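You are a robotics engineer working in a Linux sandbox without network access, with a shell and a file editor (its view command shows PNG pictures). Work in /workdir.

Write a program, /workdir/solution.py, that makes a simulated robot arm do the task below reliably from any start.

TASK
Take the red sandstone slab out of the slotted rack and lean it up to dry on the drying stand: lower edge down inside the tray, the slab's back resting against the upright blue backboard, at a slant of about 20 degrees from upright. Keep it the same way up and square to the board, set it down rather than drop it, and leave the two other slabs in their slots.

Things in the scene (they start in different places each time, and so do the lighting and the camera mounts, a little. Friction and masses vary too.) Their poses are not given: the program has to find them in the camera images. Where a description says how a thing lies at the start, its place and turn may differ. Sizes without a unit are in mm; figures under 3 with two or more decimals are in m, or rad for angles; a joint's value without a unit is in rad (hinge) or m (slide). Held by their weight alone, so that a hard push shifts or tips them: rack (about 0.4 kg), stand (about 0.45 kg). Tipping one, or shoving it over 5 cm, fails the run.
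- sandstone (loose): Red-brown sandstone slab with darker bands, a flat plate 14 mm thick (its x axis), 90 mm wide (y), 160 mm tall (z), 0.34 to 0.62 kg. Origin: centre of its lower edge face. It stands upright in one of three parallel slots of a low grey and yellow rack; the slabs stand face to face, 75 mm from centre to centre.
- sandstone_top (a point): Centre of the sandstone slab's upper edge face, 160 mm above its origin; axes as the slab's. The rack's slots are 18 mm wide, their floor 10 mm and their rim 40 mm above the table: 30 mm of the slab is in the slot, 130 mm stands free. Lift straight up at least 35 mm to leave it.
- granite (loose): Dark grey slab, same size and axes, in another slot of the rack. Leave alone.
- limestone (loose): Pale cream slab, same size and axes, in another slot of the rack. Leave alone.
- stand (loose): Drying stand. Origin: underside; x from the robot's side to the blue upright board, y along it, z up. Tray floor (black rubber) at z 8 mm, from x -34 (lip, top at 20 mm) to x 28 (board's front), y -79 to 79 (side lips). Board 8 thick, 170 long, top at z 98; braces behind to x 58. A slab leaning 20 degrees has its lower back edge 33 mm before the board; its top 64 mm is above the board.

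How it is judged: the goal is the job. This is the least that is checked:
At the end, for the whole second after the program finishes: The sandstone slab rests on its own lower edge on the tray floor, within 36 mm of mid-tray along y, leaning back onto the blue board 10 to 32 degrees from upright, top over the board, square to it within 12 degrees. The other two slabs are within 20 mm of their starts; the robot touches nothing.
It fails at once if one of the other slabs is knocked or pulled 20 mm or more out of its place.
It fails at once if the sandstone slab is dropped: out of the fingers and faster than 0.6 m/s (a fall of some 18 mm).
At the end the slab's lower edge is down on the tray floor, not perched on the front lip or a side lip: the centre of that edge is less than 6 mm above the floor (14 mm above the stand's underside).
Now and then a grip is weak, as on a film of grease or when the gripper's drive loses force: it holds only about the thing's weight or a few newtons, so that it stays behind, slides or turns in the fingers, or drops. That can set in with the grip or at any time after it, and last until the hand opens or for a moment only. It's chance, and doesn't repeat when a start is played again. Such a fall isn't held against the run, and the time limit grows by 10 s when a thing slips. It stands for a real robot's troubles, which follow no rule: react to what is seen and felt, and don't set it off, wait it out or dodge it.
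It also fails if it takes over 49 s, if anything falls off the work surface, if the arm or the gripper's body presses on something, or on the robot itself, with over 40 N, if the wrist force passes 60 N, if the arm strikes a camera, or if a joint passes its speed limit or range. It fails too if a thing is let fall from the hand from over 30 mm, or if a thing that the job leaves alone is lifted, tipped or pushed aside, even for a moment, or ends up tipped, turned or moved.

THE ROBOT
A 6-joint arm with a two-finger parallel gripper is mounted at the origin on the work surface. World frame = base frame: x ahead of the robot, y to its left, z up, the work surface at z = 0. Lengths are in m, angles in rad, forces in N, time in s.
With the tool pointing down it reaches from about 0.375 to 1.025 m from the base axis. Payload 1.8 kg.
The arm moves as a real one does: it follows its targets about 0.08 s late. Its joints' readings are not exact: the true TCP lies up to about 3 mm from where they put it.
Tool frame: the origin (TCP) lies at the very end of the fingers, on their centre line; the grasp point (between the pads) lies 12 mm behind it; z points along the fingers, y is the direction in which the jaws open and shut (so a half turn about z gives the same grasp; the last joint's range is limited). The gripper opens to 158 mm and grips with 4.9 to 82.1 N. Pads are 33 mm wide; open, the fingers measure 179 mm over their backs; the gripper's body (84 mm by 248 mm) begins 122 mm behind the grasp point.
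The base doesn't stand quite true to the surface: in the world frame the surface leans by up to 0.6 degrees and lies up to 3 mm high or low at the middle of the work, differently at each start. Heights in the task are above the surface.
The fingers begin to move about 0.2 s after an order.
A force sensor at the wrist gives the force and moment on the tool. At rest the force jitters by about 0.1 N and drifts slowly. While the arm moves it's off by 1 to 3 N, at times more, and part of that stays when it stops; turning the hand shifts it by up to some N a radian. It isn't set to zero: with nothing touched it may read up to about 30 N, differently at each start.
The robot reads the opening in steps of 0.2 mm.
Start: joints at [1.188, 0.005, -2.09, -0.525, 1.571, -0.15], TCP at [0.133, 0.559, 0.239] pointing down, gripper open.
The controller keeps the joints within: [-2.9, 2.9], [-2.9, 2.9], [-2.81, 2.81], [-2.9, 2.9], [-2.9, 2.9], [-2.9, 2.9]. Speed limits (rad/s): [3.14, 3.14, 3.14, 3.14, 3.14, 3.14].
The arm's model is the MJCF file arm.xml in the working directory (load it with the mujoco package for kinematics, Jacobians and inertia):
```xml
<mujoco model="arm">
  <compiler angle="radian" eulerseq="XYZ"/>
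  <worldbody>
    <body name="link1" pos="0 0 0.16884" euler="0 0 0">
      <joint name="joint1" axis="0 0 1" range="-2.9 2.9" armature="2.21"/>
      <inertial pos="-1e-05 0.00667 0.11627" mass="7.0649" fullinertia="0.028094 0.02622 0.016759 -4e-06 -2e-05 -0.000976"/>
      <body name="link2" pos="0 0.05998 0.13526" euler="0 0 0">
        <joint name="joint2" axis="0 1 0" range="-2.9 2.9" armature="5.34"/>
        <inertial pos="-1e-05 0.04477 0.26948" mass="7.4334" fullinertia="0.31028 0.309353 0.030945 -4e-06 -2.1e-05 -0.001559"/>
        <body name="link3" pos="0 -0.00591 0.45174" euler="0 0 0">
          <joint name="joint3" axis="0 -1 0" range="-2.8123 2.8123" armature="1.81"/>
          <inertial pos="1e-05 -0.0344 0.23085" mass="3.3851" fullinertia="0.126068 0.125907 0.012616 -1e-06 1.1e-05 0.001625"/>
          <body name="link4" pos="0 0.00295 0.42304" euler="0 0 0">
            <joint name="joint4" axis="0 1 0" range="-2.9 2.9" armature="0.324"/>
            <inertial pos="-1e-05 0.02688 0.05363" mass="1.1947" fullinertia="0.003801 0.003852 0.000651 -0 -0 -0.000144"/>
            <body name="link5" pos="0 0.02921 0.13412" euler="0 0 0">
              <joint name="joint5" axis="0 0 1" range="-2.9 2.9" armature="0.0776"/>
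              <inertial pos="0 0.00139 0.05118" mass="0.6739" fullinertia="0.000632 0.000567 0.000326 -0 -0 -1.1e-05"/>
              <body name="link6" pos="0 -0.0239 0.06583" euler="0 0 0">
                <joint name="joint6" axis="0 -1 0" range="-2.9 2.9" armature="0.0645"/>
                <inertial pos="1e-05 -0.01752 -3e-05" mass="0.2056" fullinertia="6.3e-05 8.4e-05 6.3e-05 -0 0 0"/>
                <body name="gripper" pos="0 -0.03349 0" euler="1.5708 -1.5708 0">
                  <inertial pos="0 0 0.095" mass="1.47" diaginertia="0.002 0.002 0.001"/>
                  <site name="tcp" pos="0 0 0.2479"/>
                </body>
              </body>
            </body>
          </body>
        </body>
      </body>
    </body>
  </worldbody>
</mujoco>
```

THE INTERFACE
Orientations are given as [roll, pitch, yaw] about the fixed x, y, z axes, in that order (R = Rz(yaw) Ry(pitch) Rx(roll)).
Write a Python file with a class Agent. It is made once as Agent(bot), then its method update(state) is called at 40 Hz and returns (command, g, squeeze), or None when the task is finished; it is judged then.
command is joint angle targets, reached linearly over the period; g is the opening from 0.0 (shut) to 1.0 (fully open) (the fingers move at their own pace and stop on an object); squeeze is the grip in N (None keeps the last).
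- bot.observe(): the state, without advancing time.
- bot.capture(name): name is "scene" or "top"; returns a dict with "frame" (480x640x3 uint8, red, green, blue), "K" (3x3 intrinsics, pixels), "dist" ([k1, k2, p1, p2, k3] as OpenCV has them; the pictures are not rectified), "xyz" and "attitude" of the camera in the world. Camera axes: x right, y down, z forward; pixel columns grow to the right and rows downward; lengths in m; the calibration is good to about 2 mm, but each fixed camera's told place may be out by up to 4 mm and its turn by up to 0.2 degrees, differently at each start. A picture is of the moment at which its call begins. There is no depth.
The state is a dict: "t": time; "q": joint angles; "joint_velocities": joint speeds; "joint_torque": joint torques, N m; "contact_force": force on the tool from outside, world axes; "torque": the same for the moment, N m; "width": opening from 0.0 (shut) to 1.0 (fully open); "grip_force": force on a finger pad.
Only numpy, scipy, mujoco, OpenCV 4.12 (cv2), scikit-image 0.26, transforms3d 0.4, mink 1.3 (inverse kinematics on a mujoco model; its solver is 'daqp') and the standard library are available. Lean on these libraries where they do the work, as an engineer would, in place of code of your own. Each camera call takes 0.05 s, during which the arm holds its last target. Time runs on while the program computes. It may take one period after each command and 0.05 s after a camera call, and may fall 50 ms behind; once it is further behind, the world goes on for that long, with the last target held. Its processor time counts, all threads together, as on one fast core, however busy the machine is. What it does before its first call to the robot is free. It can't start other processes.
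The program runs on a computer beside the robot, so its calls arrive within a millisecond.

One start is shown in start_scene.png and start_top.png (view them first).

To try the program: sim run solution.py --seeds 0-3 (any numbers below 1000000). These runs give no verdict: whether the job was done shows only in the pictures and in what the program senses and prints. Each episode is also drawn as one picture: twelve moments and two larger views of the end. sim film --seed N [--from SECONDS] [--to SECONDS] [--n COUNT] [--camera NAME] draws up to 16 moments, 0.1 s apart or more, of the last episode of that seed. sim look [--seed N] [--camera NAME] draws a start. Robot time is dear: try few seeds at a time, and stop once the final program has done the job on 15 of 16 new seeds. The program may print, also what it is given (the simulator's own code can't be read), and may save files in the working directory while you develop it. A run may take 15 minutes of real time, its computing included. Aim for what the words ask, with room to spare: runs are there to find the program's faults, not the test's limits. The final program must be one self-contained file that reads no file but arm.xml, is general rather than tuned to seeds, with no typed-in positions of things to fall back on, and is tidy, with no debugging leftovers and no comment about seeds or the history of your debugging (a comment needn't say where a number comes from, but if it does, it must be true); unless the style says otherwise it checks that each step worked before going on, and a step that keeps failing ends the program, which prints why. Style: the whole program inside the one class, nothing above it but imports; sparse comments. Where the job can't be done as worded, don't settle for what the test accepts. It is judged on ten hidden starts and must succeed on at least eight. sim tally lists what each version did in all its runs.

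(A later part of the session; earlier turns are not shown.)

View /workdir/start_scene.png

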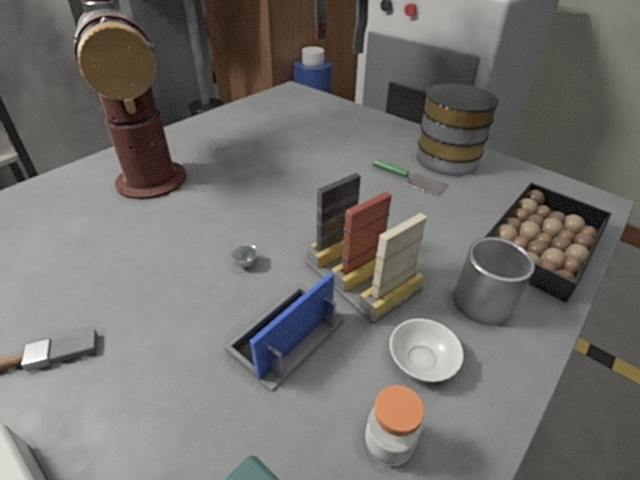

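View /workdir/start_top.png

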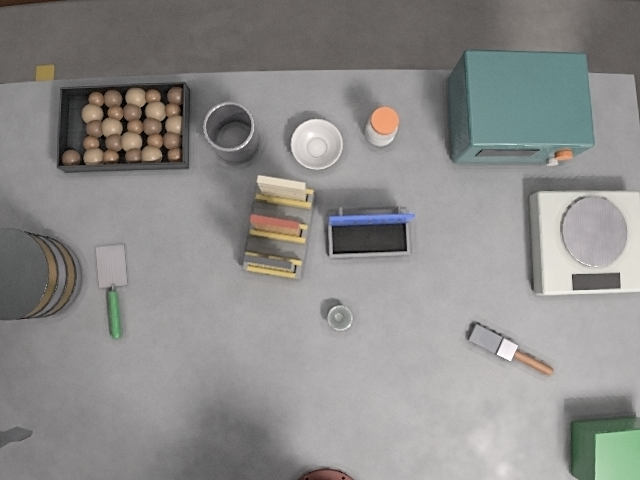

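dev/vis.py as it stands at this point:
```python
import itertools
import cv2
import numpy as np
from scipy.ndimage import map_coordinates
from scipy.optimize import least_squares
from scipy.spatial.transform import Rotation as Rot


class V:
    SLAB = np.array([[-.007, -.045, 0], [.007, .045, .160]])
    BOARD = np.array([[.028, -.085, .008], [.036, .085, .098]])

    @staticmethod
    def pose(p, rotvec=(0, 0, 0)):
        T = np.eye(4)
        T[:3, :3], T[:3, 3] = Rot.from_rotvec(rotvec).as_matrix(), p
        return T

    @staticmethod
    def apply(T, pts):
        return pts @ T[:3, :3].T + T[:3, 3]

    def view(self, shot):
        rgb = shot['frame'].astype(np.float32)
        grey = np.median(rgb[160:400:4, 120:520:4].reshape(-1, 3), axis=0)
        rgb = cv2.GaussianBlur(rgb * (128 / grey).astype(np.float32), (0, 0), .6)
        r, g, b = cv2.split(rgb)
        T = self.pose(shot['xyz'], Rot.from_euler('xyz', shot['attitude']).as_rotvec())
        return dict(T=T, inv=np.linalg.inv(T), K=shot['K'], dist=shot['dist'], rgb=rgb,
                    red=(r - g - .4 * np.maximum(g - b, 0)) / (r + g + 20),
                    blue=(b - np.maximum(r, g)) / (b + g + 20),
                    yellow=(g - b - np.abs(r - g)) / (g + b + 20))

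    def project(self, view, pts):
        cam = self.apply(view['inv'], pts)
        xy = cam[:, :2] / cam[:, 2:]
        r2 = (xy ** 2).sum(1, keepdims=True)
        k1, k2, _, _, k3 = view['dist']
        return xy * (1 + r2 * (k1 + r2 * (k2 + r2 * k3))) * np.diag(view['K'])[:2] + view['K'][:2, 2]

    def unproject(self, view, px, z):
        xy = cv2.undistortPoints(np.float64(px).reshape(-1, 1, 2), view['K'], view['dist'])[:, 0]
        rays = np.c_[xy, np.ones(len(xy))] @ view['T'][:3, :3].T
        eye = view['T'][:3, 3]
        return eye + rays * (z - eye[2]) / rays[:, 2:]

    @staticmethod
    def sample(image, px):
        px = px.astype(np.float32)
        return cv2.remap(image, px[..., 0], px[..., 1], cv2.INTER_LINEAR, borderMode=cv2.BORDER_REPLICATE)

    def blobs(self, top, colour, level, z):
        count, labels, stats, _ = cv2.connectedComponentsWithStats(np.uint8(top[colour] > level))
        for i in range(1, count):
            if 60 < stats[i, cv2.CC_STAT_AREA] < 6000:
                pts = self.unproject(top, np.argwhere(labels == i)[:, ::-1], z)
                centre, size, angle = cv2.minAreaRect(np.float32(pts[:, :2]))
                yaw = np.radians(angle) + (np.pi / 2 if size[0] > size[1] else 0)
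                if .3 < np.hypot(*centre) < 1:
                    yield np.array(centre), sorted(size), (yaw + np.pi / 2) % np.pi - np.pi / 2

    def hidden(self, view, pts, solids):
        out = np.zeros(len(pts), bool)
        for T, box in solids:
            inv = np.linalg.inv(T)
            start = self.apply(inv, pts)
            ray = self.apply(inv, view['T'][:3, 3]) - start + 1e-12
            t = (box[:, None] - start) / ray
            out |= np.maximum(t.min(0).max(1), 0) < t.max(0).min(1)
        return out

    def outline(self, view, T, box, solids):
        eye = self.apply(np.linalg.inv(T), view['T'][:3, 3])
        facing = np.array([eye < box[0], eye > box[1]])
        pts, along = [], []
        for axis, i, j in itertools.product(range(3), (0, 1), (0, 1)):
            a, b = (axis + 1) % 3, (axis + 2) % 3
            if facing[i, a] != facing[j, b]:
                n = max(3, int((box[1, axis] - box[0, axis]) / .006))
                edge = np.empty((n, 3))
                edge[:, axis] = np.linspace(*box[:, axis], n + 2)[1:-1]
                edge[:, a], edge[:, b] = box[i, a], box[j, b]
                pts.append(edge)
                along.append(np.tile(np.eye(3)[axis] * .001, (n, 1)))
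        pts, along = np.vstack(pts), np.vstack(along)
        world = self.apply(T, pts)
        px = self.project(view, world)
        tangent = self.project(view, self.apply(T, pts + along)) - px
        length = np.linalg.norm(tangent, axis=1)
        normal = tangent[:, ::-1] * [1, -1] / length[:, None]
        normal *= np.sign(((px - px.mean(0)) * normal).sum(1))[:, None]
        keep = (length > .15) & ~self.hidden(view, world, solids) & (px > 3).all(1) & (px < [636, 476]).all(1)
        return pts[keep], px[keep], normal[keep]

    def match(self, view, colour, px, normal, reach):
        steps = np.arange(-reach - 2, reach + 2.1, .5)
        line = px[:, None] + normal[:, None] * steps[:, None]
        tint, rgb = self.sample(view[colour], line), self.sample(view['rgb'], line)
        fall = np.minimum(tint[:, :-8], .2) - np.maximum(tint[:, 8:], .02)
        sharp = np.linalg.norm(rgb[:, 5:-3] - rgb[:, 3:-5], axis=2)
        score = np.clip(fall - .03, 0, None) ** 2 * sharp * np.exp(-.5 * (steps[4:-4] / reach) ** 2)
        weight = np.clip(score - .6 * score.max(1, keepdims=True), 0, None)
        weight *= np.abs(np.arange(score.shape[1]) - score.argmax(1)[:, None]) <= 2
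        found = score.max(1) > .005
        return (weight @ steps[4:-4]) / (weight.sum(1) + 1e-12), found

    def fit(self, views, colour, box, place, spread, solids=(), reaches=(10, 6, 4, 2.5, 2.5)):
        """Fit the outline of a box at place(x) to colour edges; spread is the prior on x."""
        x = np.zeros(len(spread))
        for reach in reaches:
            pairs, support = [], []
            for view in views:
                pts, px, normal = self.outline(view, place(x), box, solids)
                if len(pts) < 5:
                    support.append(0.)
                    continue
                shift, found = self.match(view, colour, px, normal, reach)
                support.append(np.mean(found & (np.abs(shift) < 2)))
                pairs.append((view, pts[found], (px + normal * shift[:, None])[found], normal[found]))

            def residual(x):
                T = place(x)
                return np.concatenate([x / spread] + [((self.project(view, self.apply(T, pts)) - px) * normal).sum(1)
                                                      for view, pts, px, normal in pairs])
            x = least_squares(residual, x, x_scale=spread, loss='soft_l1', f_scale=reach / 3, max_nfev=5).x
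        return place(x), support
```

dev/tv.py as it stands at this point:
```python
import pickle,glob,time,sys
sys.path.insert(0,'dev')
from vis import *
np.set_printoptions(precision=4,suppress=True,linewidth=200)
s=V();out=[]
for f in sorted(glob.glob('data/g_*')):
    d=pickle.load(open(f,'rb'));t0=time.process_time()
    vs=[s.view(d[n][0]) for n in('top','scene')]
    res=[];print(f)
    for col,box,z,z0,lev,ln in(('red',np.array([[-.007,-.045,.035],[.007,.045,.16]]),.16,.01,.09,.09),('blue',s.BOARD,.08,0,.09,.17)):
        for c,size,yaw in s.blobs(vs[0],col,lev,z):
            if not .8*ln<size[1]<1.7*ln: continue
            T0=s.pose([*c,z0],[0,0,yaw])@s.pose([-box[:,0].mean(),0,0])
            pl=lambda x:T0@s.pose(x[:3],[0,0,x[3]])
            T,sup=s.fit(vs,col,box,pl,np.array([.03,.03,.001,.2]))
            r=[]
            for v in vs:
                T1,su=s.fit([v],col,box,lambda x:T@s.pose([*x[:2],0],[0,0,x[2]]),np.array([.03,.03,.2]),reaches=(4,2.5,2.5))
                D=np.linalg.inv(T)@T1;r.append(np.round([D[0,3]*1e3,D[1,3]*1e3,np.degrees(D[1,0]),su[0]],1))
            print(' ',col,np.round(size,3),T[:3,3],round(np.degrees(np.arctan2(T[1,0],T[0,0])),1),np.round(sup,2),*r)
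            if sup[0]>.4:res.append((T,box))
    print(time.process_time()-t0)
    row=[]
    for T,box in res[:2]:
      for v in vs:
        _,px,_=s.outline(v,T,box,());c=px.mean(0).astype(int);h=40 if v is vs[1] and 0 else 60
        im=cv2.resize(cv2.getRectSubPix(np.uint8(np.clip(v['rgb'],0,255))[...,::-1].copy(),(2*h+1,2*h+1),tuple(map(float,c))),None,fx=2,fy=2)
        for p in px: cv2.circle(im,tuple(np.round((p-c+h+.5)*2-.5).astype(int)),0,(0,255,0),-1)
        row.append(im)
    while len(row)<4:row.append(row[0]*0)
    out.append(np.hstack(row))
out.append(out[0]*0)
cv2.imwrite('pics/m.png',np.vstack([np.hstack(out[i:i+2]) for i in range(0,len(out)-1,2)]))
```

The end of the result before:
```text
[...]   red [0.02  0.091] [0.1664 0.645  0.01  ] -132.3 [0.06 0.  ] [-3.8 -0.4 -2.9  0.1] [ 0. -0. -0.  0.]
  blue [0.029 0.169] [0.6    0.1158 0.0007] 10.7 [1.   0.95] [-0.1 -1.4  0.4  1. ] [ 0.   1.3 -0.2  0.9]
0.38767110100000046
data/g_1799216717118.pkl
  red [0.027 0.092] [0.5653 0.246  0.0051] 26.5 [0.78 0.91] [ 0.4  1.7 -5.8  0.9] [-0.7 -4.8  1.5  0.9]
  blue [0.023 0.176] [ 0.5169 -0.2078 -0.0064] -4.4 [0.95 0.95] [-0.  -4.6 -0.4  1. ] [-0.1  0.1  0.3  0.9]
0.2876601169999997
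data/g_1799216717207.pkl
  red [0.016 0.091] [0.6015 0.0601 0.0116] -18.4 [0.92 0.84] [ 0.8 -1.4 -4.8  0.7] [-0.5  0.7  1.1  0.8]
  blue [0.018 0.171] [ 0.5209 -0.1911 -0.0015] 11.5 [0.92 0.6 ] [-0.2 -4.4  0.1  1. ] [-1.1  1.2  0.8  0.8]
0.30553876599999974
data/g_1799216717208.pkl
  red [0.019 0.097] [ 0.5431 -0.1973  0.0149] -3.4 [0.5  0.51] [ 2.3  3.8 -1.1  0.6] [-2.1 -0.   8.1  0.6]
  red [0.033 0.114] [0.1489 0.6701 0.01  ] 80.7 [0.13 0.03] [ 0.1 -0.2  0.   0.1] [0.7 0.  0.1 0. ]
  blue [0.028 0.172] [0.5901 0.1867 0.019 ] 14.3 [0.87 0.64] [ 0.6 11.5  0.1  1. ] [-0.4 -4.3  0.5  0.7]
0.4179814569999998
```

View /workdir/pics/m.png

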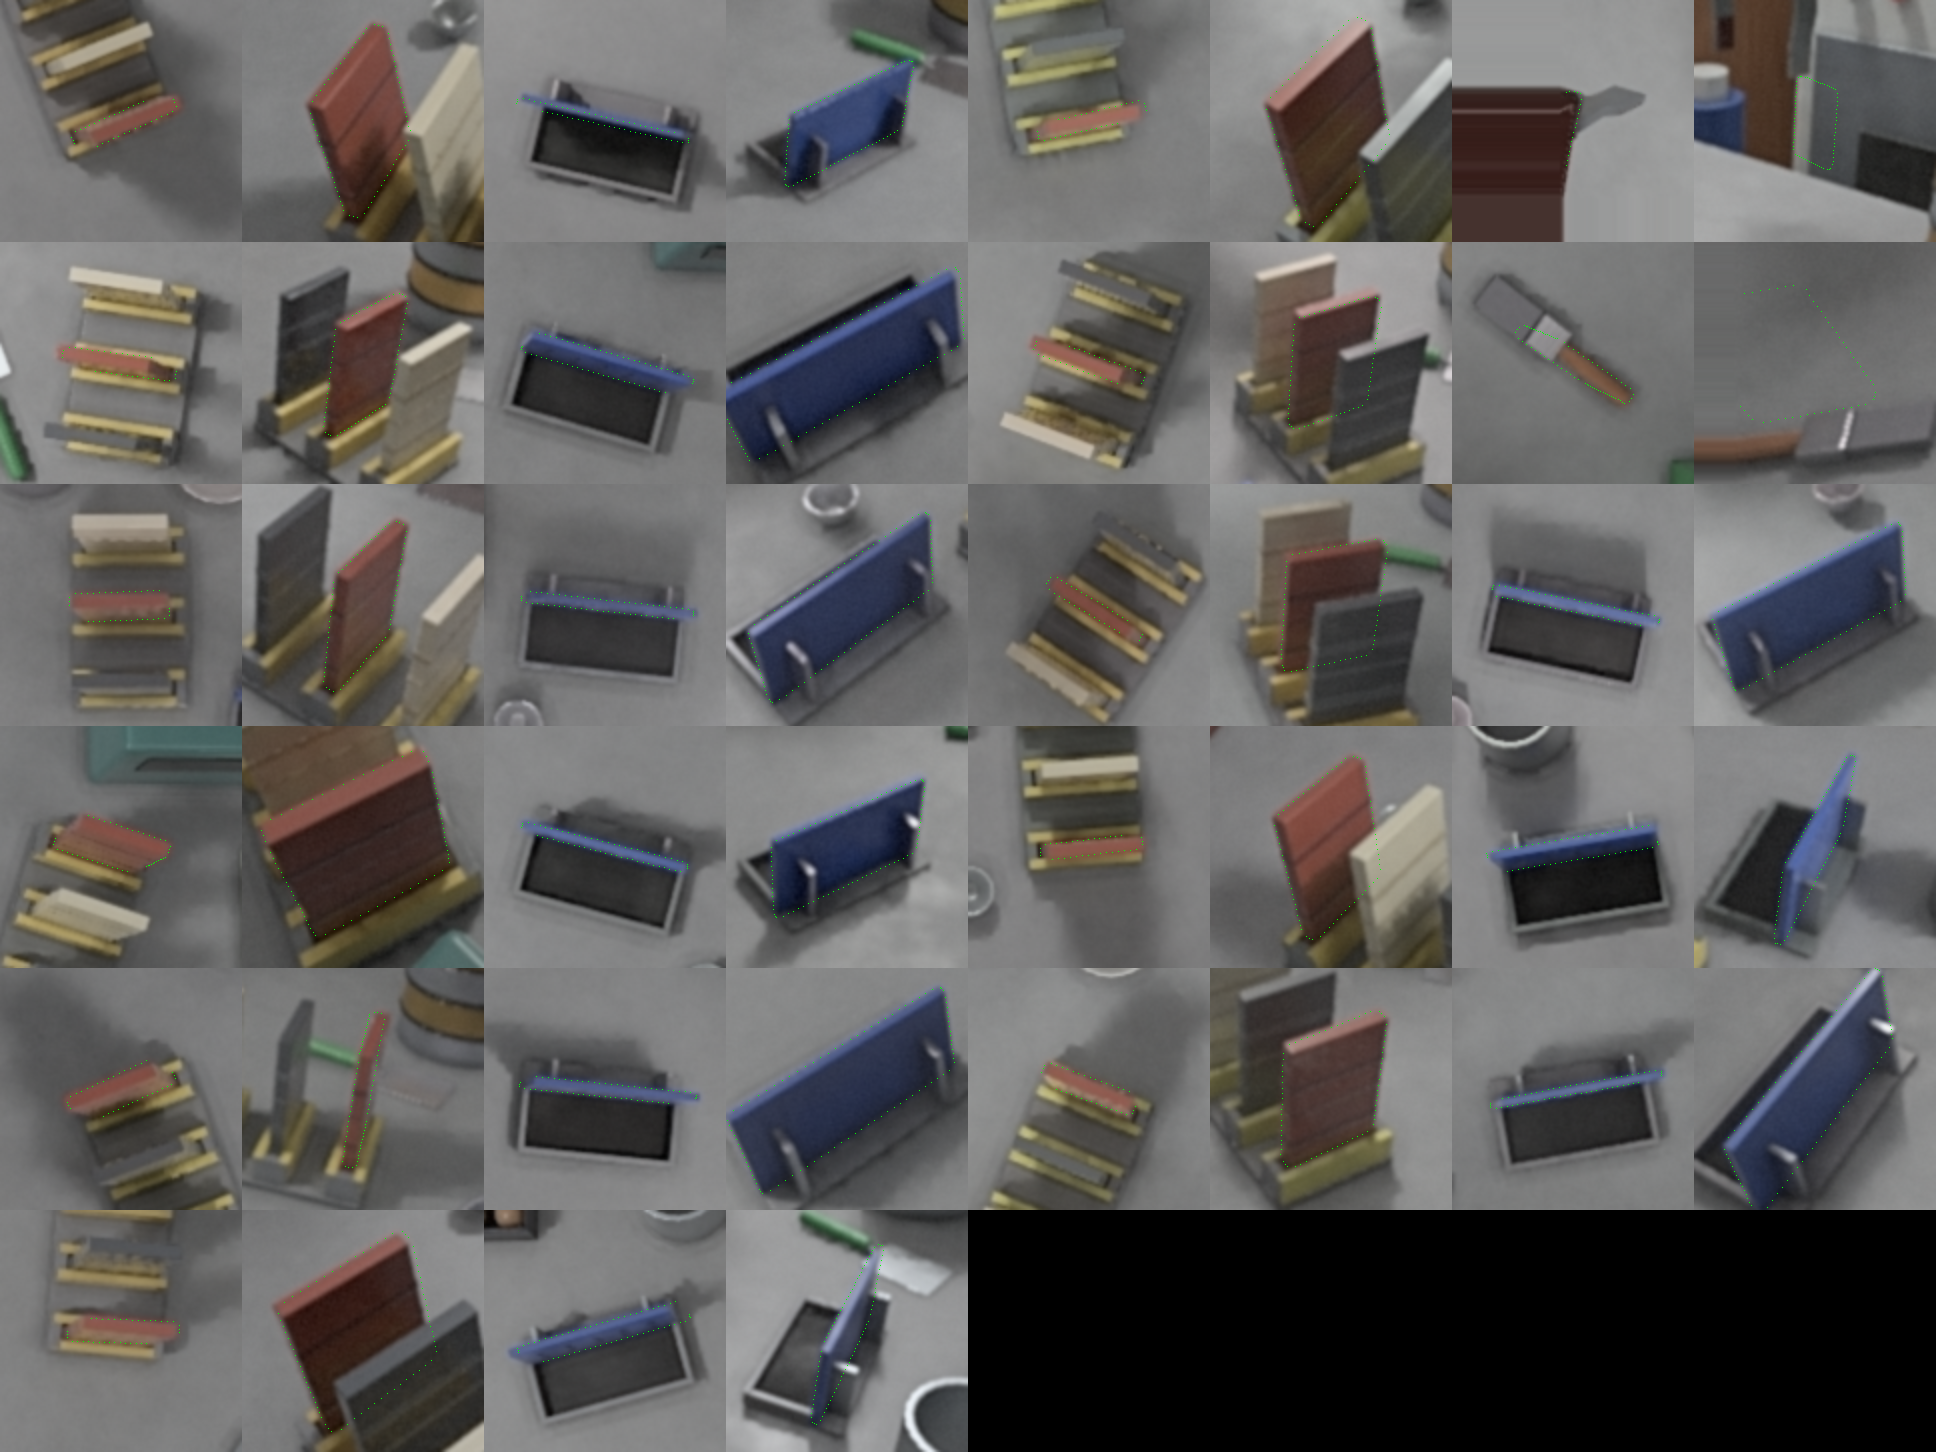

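```bash
cd /workdir; python - <<'E'
s=open('dev/vis.py').read()
i=s.index('    def outline')
s=s[:i]+'''    def edges(self, view, T, box, solids):
        """Visible edge points of a box: local points, pixels, outward normals, and which are on the outline."""
        eye = self.apply(np.linalg.inv(T), view['T'][:3, 3])
        facing = np.array([eye < box[0], eye > box[1]])
        rows = []
        for axis, i, j in itertools.product(range(3), (0, 1), (0, 1)):
            a, b = (axis + 1) % 3, (axis + 2) % 3
            if facing[i, a] or facing[j, b]:
                n = max(4, int((box[1, axis] - box[0, axis]) / .005))
                row = np.zeros((n, 7))
                row[:, axis] = np.linspace(*box[:, axis], n + 2)[1:-1]
                row[:, [a, b, 3 + axis, 6]] = box[i, a], box[j, b], .001, facing[i, a] != facing[j, b]
                rows.append(row)
        pts, along, outer = np.split(np.vstack(rows), [3, 6], axis=1)
        world = self.apply(T, pts)
        px = self.project(view, world)
        tangent = self.project(view, self.apply(T, pts + along)) - px
        length = np.linalg.norm(tangent, axis=1)
        normal = tangent[:, ::-1] * [1, -1] / length[:, None]
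        normal *= np.where(((px - px.mean(0)) * normal).sum(1) < 0, -1, 1)[:, None]
        keep = (length > .15) & ~self.hidden(view, world, solids) & (px > 3).all(1) & (px < [636, 476]).all(1)
        return pts[keep], px[keep], normal[keep], outer[keep, 0] > 0

    def match(self, view, colour, px, normal, outer, reach):
        """Shift along each normal to the nearest strong edge of a thing of this colour."""
        steps = np.arange(-reach - 2, reach + 2.1, .5)
        line = px[:, None] + normal[:, None] * steps[:, None]
        tint, rgb = self.sample(view[colour], line), self.sample(view['rgb'], line)
        fall = np.clip(np.minimum(tint[:, :-8], .18) - np.maximum(tint[:, 8:], .02) - .03, 0, None)
        sharp = np.linalg.norm(rgb[:, 5:-3] - rgb[:, 3:-5], axis=2)
        crease = (tint[:, 4:-4] > .08) * np.clip(sharp - 10, 0, None) * .01 * (reach < 3)
        score = np.where(outer[:, None], fall * sharp ** 2 / 300, crease) * np.exp(-.5 * (steps[4:-4] / reach) ** 2)
        weight = np.clip(score - .5 * score.max(1, keepdims=True), 0, None)
        weight *= np.abs(np.arange(score.shape[1]) - score.argmax(1)[:, None]) <= 2
        return (weight @ steps[4:-4]) / (weight.sum(1) + 1e-12), score.max(1) > .01

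    def fit(self, views, colour, box, place, spread, solids=(), reaches=(10, 6, 4, 2.5, 2.5)):
        """Fit a box at pose place(x) to the pictures. Each camera gets an offset for its calibration error."""
        n = len(spread)
        spread = np.r_[spread, np.full(2 * len(views), 1.5)]
        x = np.zeros(len(spread))
        for reach in reaches:
            pairs, support = [], np.zeros(len(views))
            for i, view in enumerate(views):
                pts, px, normal, outer = self.edges(view, place(x[:n]), box, solids)
                if outer.sum() >= 8:
                    px = px + x[n + 2 * i:n + 2 * i + 2]
                    shift, found = self.match(view, colour, px, normal, outer, reach)
                    support[i] = np.mean((found & (np.abs(shift) < 1.5))[outer])
                    pairs.append((i, pts[found], (px + normal * shift[:, None])[found], normal[found]))

            def residual(x):
                T, out = place(x[:n]), [x / spread]
                for i, pts, px, normal in pairs:
                    miss = self.project(views[i], self.apply(T, pts)) + x[n + 2 * i:n + 2 * i + 2] - px
                    miss = (miss * normal).sum(1)
                    out.append(miss / (1 + (3 * miss / reach) ** 2) ** .35 * 2 / reach)
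                return np.concatenate(out)
            x = least_squares(residual, x, x_scale=spread, max_nfev=4).x
        self.off = x[n:]
        return place(x[:n]), support
'''
open('dev/vis.py','w').write(s)
E
cat > dev/tv.py <<'E'
import pickle,glob,time,sys
sys.path.insert(0,'dev')
from vis import *
from scipy.optimize import minimize
np.set_printoptions(precision=4,suppress=True,linewidth=200)
s=V();out=[];rect=[]
yw=lambda T:round(np.degrees(np.arctan2(T[1,0],T[0,0])),1)
for f in sorted(glob.glob('data/g_*')):
    d=pickle.load(open(f,'rb'));t0=time.process_time()
    vs=[s.view(d[n][0]) for n in('top','scene')]
    res=[];print(f)
    for col,box,z,z0,lev,ln,low in(('red',s.SLAB,.16,.01,.09,.09,.06),('blue',s.BOARD,.08,0,.09,.17,.03)):
        floor=[(np.eye(4),np.array([[-2,-2,-1],[2,2,low]]))]
        best=None
        for c,size,yaw in s.blobs(vs[0],col,lev,z):
            if not .8*ln<size[1]<1.7*ln or c[0]<.3: continue
            T0=s.pose([*c,z0],[0,0,yaw])@s.pose([-box[:,0].mean(),0,0])
            sp=np.array([.03,.03,.002,.2])
            T,sup=s.fit(vs,col,box,lambda x:T0@s.pose(x[:3],[0,0,x[3]]),sp,floor)
            sol=floor
            if col=='red':
                yel=vs[0]['rgb'][...,:2].min(2)-vs[0]['rgb'][...,2]
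                g=lambda k:np.array([[.075*(j-k)+a,y,.03] for j in range(3) for a in(-.014,.014) for y in np.linspace(-.05,.05,25)])
                sc=[s.sample(vs[0]['yellow'],s.project(vs[0],s.apply(T,g(k)))[None]).mean() for k in range(3)];k=np.argmax(sc)
                r=minimize(lambda x:-map_coordinates(yel,s.project(vs[0],s.apply(T@s.pose([x[0],0,0],[0,0,x[1]]),g(k))).T[::-1],order=1).mean(),[0,0],method='Nelder-Mead',options=dict(initial_simplex=[[0,0],[.002,0],[0,.02]]))
                print('   rails',np.round(sc,2),r.x[0]*1e3,yw(T)+np.degrees(r.x[1]))
                sol=floor+[(T@s.pose([.075*(j-k),0,0]),s.SLAB+[[-.003]*3,[.003]*3]) for j in range(3) if j!=k]
                C=T@s.pose([.075*(1-k),0,0])
                X,Y=np.meshgrid(np.arange(-.125,.125,.0005),np.arange(-.09,.09,.0005))
                rect.append(s.sample(vs[0]['rgb'],s.project(vs[0],s.apply(C,np.c_[X.ravel(),Y.ravel(),0*X.ravel()+.03])).reshape(*X.shape,2))[...,::-1])
            T1=T
            T,sup=s.fit(vs,col,box,lambda x:T1@s.pose(x[:3],[0,0,x[3]]),sp,sol,reaches=(4,2.5,2.5));off=s.off
            r=[]
            for v in vs:
                T1,su=s.fit([v],col,box,lambda x:T@s.pose([*x[:2],0],[0,0,x[2]]),np.array([.03,.03,.2]),sol,reaches=(4,2.5,2.5))
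                D=np.linalg.inv(T)@T1;r.append(np.round([D[0,3]*1e3,D[1,3]*1e3,yw(T1),su[0]],1))
            print(' ',col,T[:3,3],yw(T),np.round(sup,2),*r,off.round(1))
    print(time.process_time()-t0)
rect.append(np.median(rect,0))
cv2.imwrite('pics/m.png',np.vstack([np.hstack(rect[i:i+3]) for i in range(0,12,3)]))
E
OMP_NUM_THREADS=1 python dev/tv.py
```

View /workdir/pics/m.png

```text
data/g_1799216698453.pkl
   rails [ 0.04  0.02 -0.01] 0.022806039080023776 22.95757744351249
  red [ 0.475  -0.1798  0.0074] 24.8 [0.95 1.  ] [-0.7 -1.3 24.2  1. ] [ 0.2  0.6 25.   1. ] [0.7 0.1 0.4 0.8]
  blue [ 0.4847  0.2341 -0.0022] -11.3 [0.76 0.98] [ -0.2   0.8 -13.9   0.5] [  4.2  -1.7 -11.    1. ] [-0.2  1.2  0.8  1.3]
0.868916616
data/g_1799216698469.pkl
   rails [0.06 0.03 0.01] -9.079274279235241 13.052000339522587
  red [ 0.5413 -0.1895  0.0046] 14.4 [0.45 0.77] [-7.4  0.9  7.2  0.7] [ 4.7 -2.6 15.2  0.8] [0.7 2.4 1.4 2. ]
  blue [ 0.6161  0.2232 -0.003 ] -3.2 [0.97 0.92] [-0.8  3.1 -3.5  1. ] [ 1.9 -5.5 -3.   0.9] [-1.3  0.3 -0.7  1.6]
0.8647361560000002
data/g_1799216698556.pkl
   rails [0.03 0.06 0.04] 3.3386334862734652 -8.197402257586914
  red [0.5477 0.2561 0.0107] -6.8 [1.   0.96] [ 2.2  1.2 -8.1  1. ] [-2.7 -0.6 -6.3  1. ] [-0.3 -1.2 -1.1 -0.7]
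  blue [ 0.5887 -0.2128 -0.003 ] -15.2 [0.95 0.97] [  5.8  -1.2 -15.3   0.9] [ -3.   -0.1 -15.    1. ] [ 1.2 -2.5 -1.3 -0.2]
0.6803438549999998
data/g_1799216700742.pkl
   rails [0.06 0.09 0.06] 0.9804015308618546 -20.646627333791084
  red [0.5041 0.1985 0.0092] -20.7 [0.91 0.57] [  1.6   2.5 -21.    0.9] [ -1.3  -4.3 -18.    0.6] [-0.8 -1.2 -1.6  0.3]
  blue [ 0.5302 -0.0711  0.0017] 7.7 [0.98 0.86] [4.5 0.2 7.7 1. ] [-3.5  0.3  7.8  0.9] [-0.4 -2.2 -1.8 -1.1]
0.6745177670000002
data/g_1799216707042.pkl
   rails [-0.    0.02 -0.  ] -1.099223194643856 0.6436297981912507
  red [0.6296 0.0773 0.0099] 2.2 [1.   0.98] [-0.8 -2.3  0.6  1. ] [-0.2  2.6  2.3  1. ] [ 1.1  0.3  0.5 -0.4]
  blue [ 0.505  -0.1151 -0.0004] -5.7 [1.   0.97] [ 0.7 -4.5 -5.4  1. ] [-3.4  4.6 -7.2  1. ] [ 1.7 -0.2  0.5 -0.2]
0.7139621880000004
data/g_1799216707260.pkl
   rails [0.04 0.06 0.04] 2.3108658678829666 -33.00721821657201
  red [0.5537 0.1602 0.0108] -32.9 [1.   0.58] [  2.1  -1.2 -33.9   1. ] [ -5.2   1.9 -31.1   1. ] [ 1.  -0.5  0.3 -0.9]
  blue [ 0.4708 -0.0826 -0.0009] -10.7 [1.   0.92] [  3.2  -1.6 -11.3   1. ] [ -2.5   0.2 -10.6   0.9] [ 0.6 -1.3 -0.7 -0. ]
0.6069160799999995
data/g_1799216707267.pkl
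   rails [-0.04  0.02  0.05] -1.6877987757325181 -19.881243530420846
  red [ 0.6452 -0.2843  0.0035] -18.4 [1. 1.] [  0.4  -0.2 -18.6   1. ] [ -0.2   0.  -18.3   1. ] [ 0.1 -0.2 -0.2  1.1]
  blue [ 0.4929  0.0907 -0.0035] -15.6 [1.   0.84] [ -0.8   1.3 -15.9   1. ] [  1.7  -3.1 -14.5   0.9] [-0.6  0.3 -0.4  1.7]
0.5598854970000007
data/g_1799216712285.pkl
   rails [0.09 0.07 0.03] 0.5191836655139923 5.763813231458877
  red [ 0.4468 -0.0916  0.0088] 6.5 [1. 1.] [ 0.6 -2.3  4.6  1. ] [-1.1  1.   7.2  1. ] [ 0.7 -0.3  0.1  0. ]
  blue [0.5996 0.115  0.0008] 10.9 [0.97 0.97] [ 0.4 -1.6 11.2  1. ] [-0.2  2.7 10.7  1. ] [ 0.5 -0.3  0.5 -0.4]
0.5906390359999998
data/g_1799216717118.pkl
   rails [-0.01  0.02  0.07] -2.009127464145422 22.389743204949216
  red [0.5657 0.2478 0.0073] 22.4 [1.   0.77] [-1.8  0.6 21.8  1. ] [ 1.9 -3.  22.6  0.8] [0.1 1.  0.5 1.3]
  blue [ 0.5154 -0.2066 -0.0052] -4.3 [1. 1.] [ 1.1 -4.5 -4.5  1. ] [-0.4  1.2 -4.2  1. ] [ 2.1 -0.3  0.3  1.3]
0.7201949409999999
data/g_1799216717207.pkl
   rails [0.   0.05 0.08] -0.4151050206273795 -22.064901444634422
  red [0.5999 0.0607 0.0105] -21.1 [1.   0.64] [  0.9  -1.7 -22.7   1. ] [ -2.1   2.1 -20.8   0.7] [ 1.  -0.2  0.2 -0.7]
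  blue [ 0.5212 -0.192  -0.0008] 11.6 [1.   0.82] [-0.4 -2.7 11.6  1. ] [ 0.1  0.9 11.5  0.8] [1.1 0.  0.1 0.2]
0.5358652380000004
data/g_1799216717208.pkl
   rails [ 0.03  0.   -0.02] 3.8634383082389814 -6.0239923917100535
  red [ 0.54   -0.1963  0.0099] -6.8 [1.   0.69] [ 4.5  0.3 -7.5  1. ] [-4.3  0.3 -5.8  0.8] [ 0.  -2.4 -1.  -0.8]
  blue [0.5866 0.1994 0.0015] 14.6 [1.   0.67] [ 3.5 -0.  14.3  1. ] [-3.6  0.2 15.   0.6] [-0.4 -1.7 -1.6 -1. ]
0.4879455840000002
[ WARN:0@7.945] global loadsave.cpp:1063 imwrite_ Unsupported depth image for selected encoder is fallbacked to CV_8U.
```

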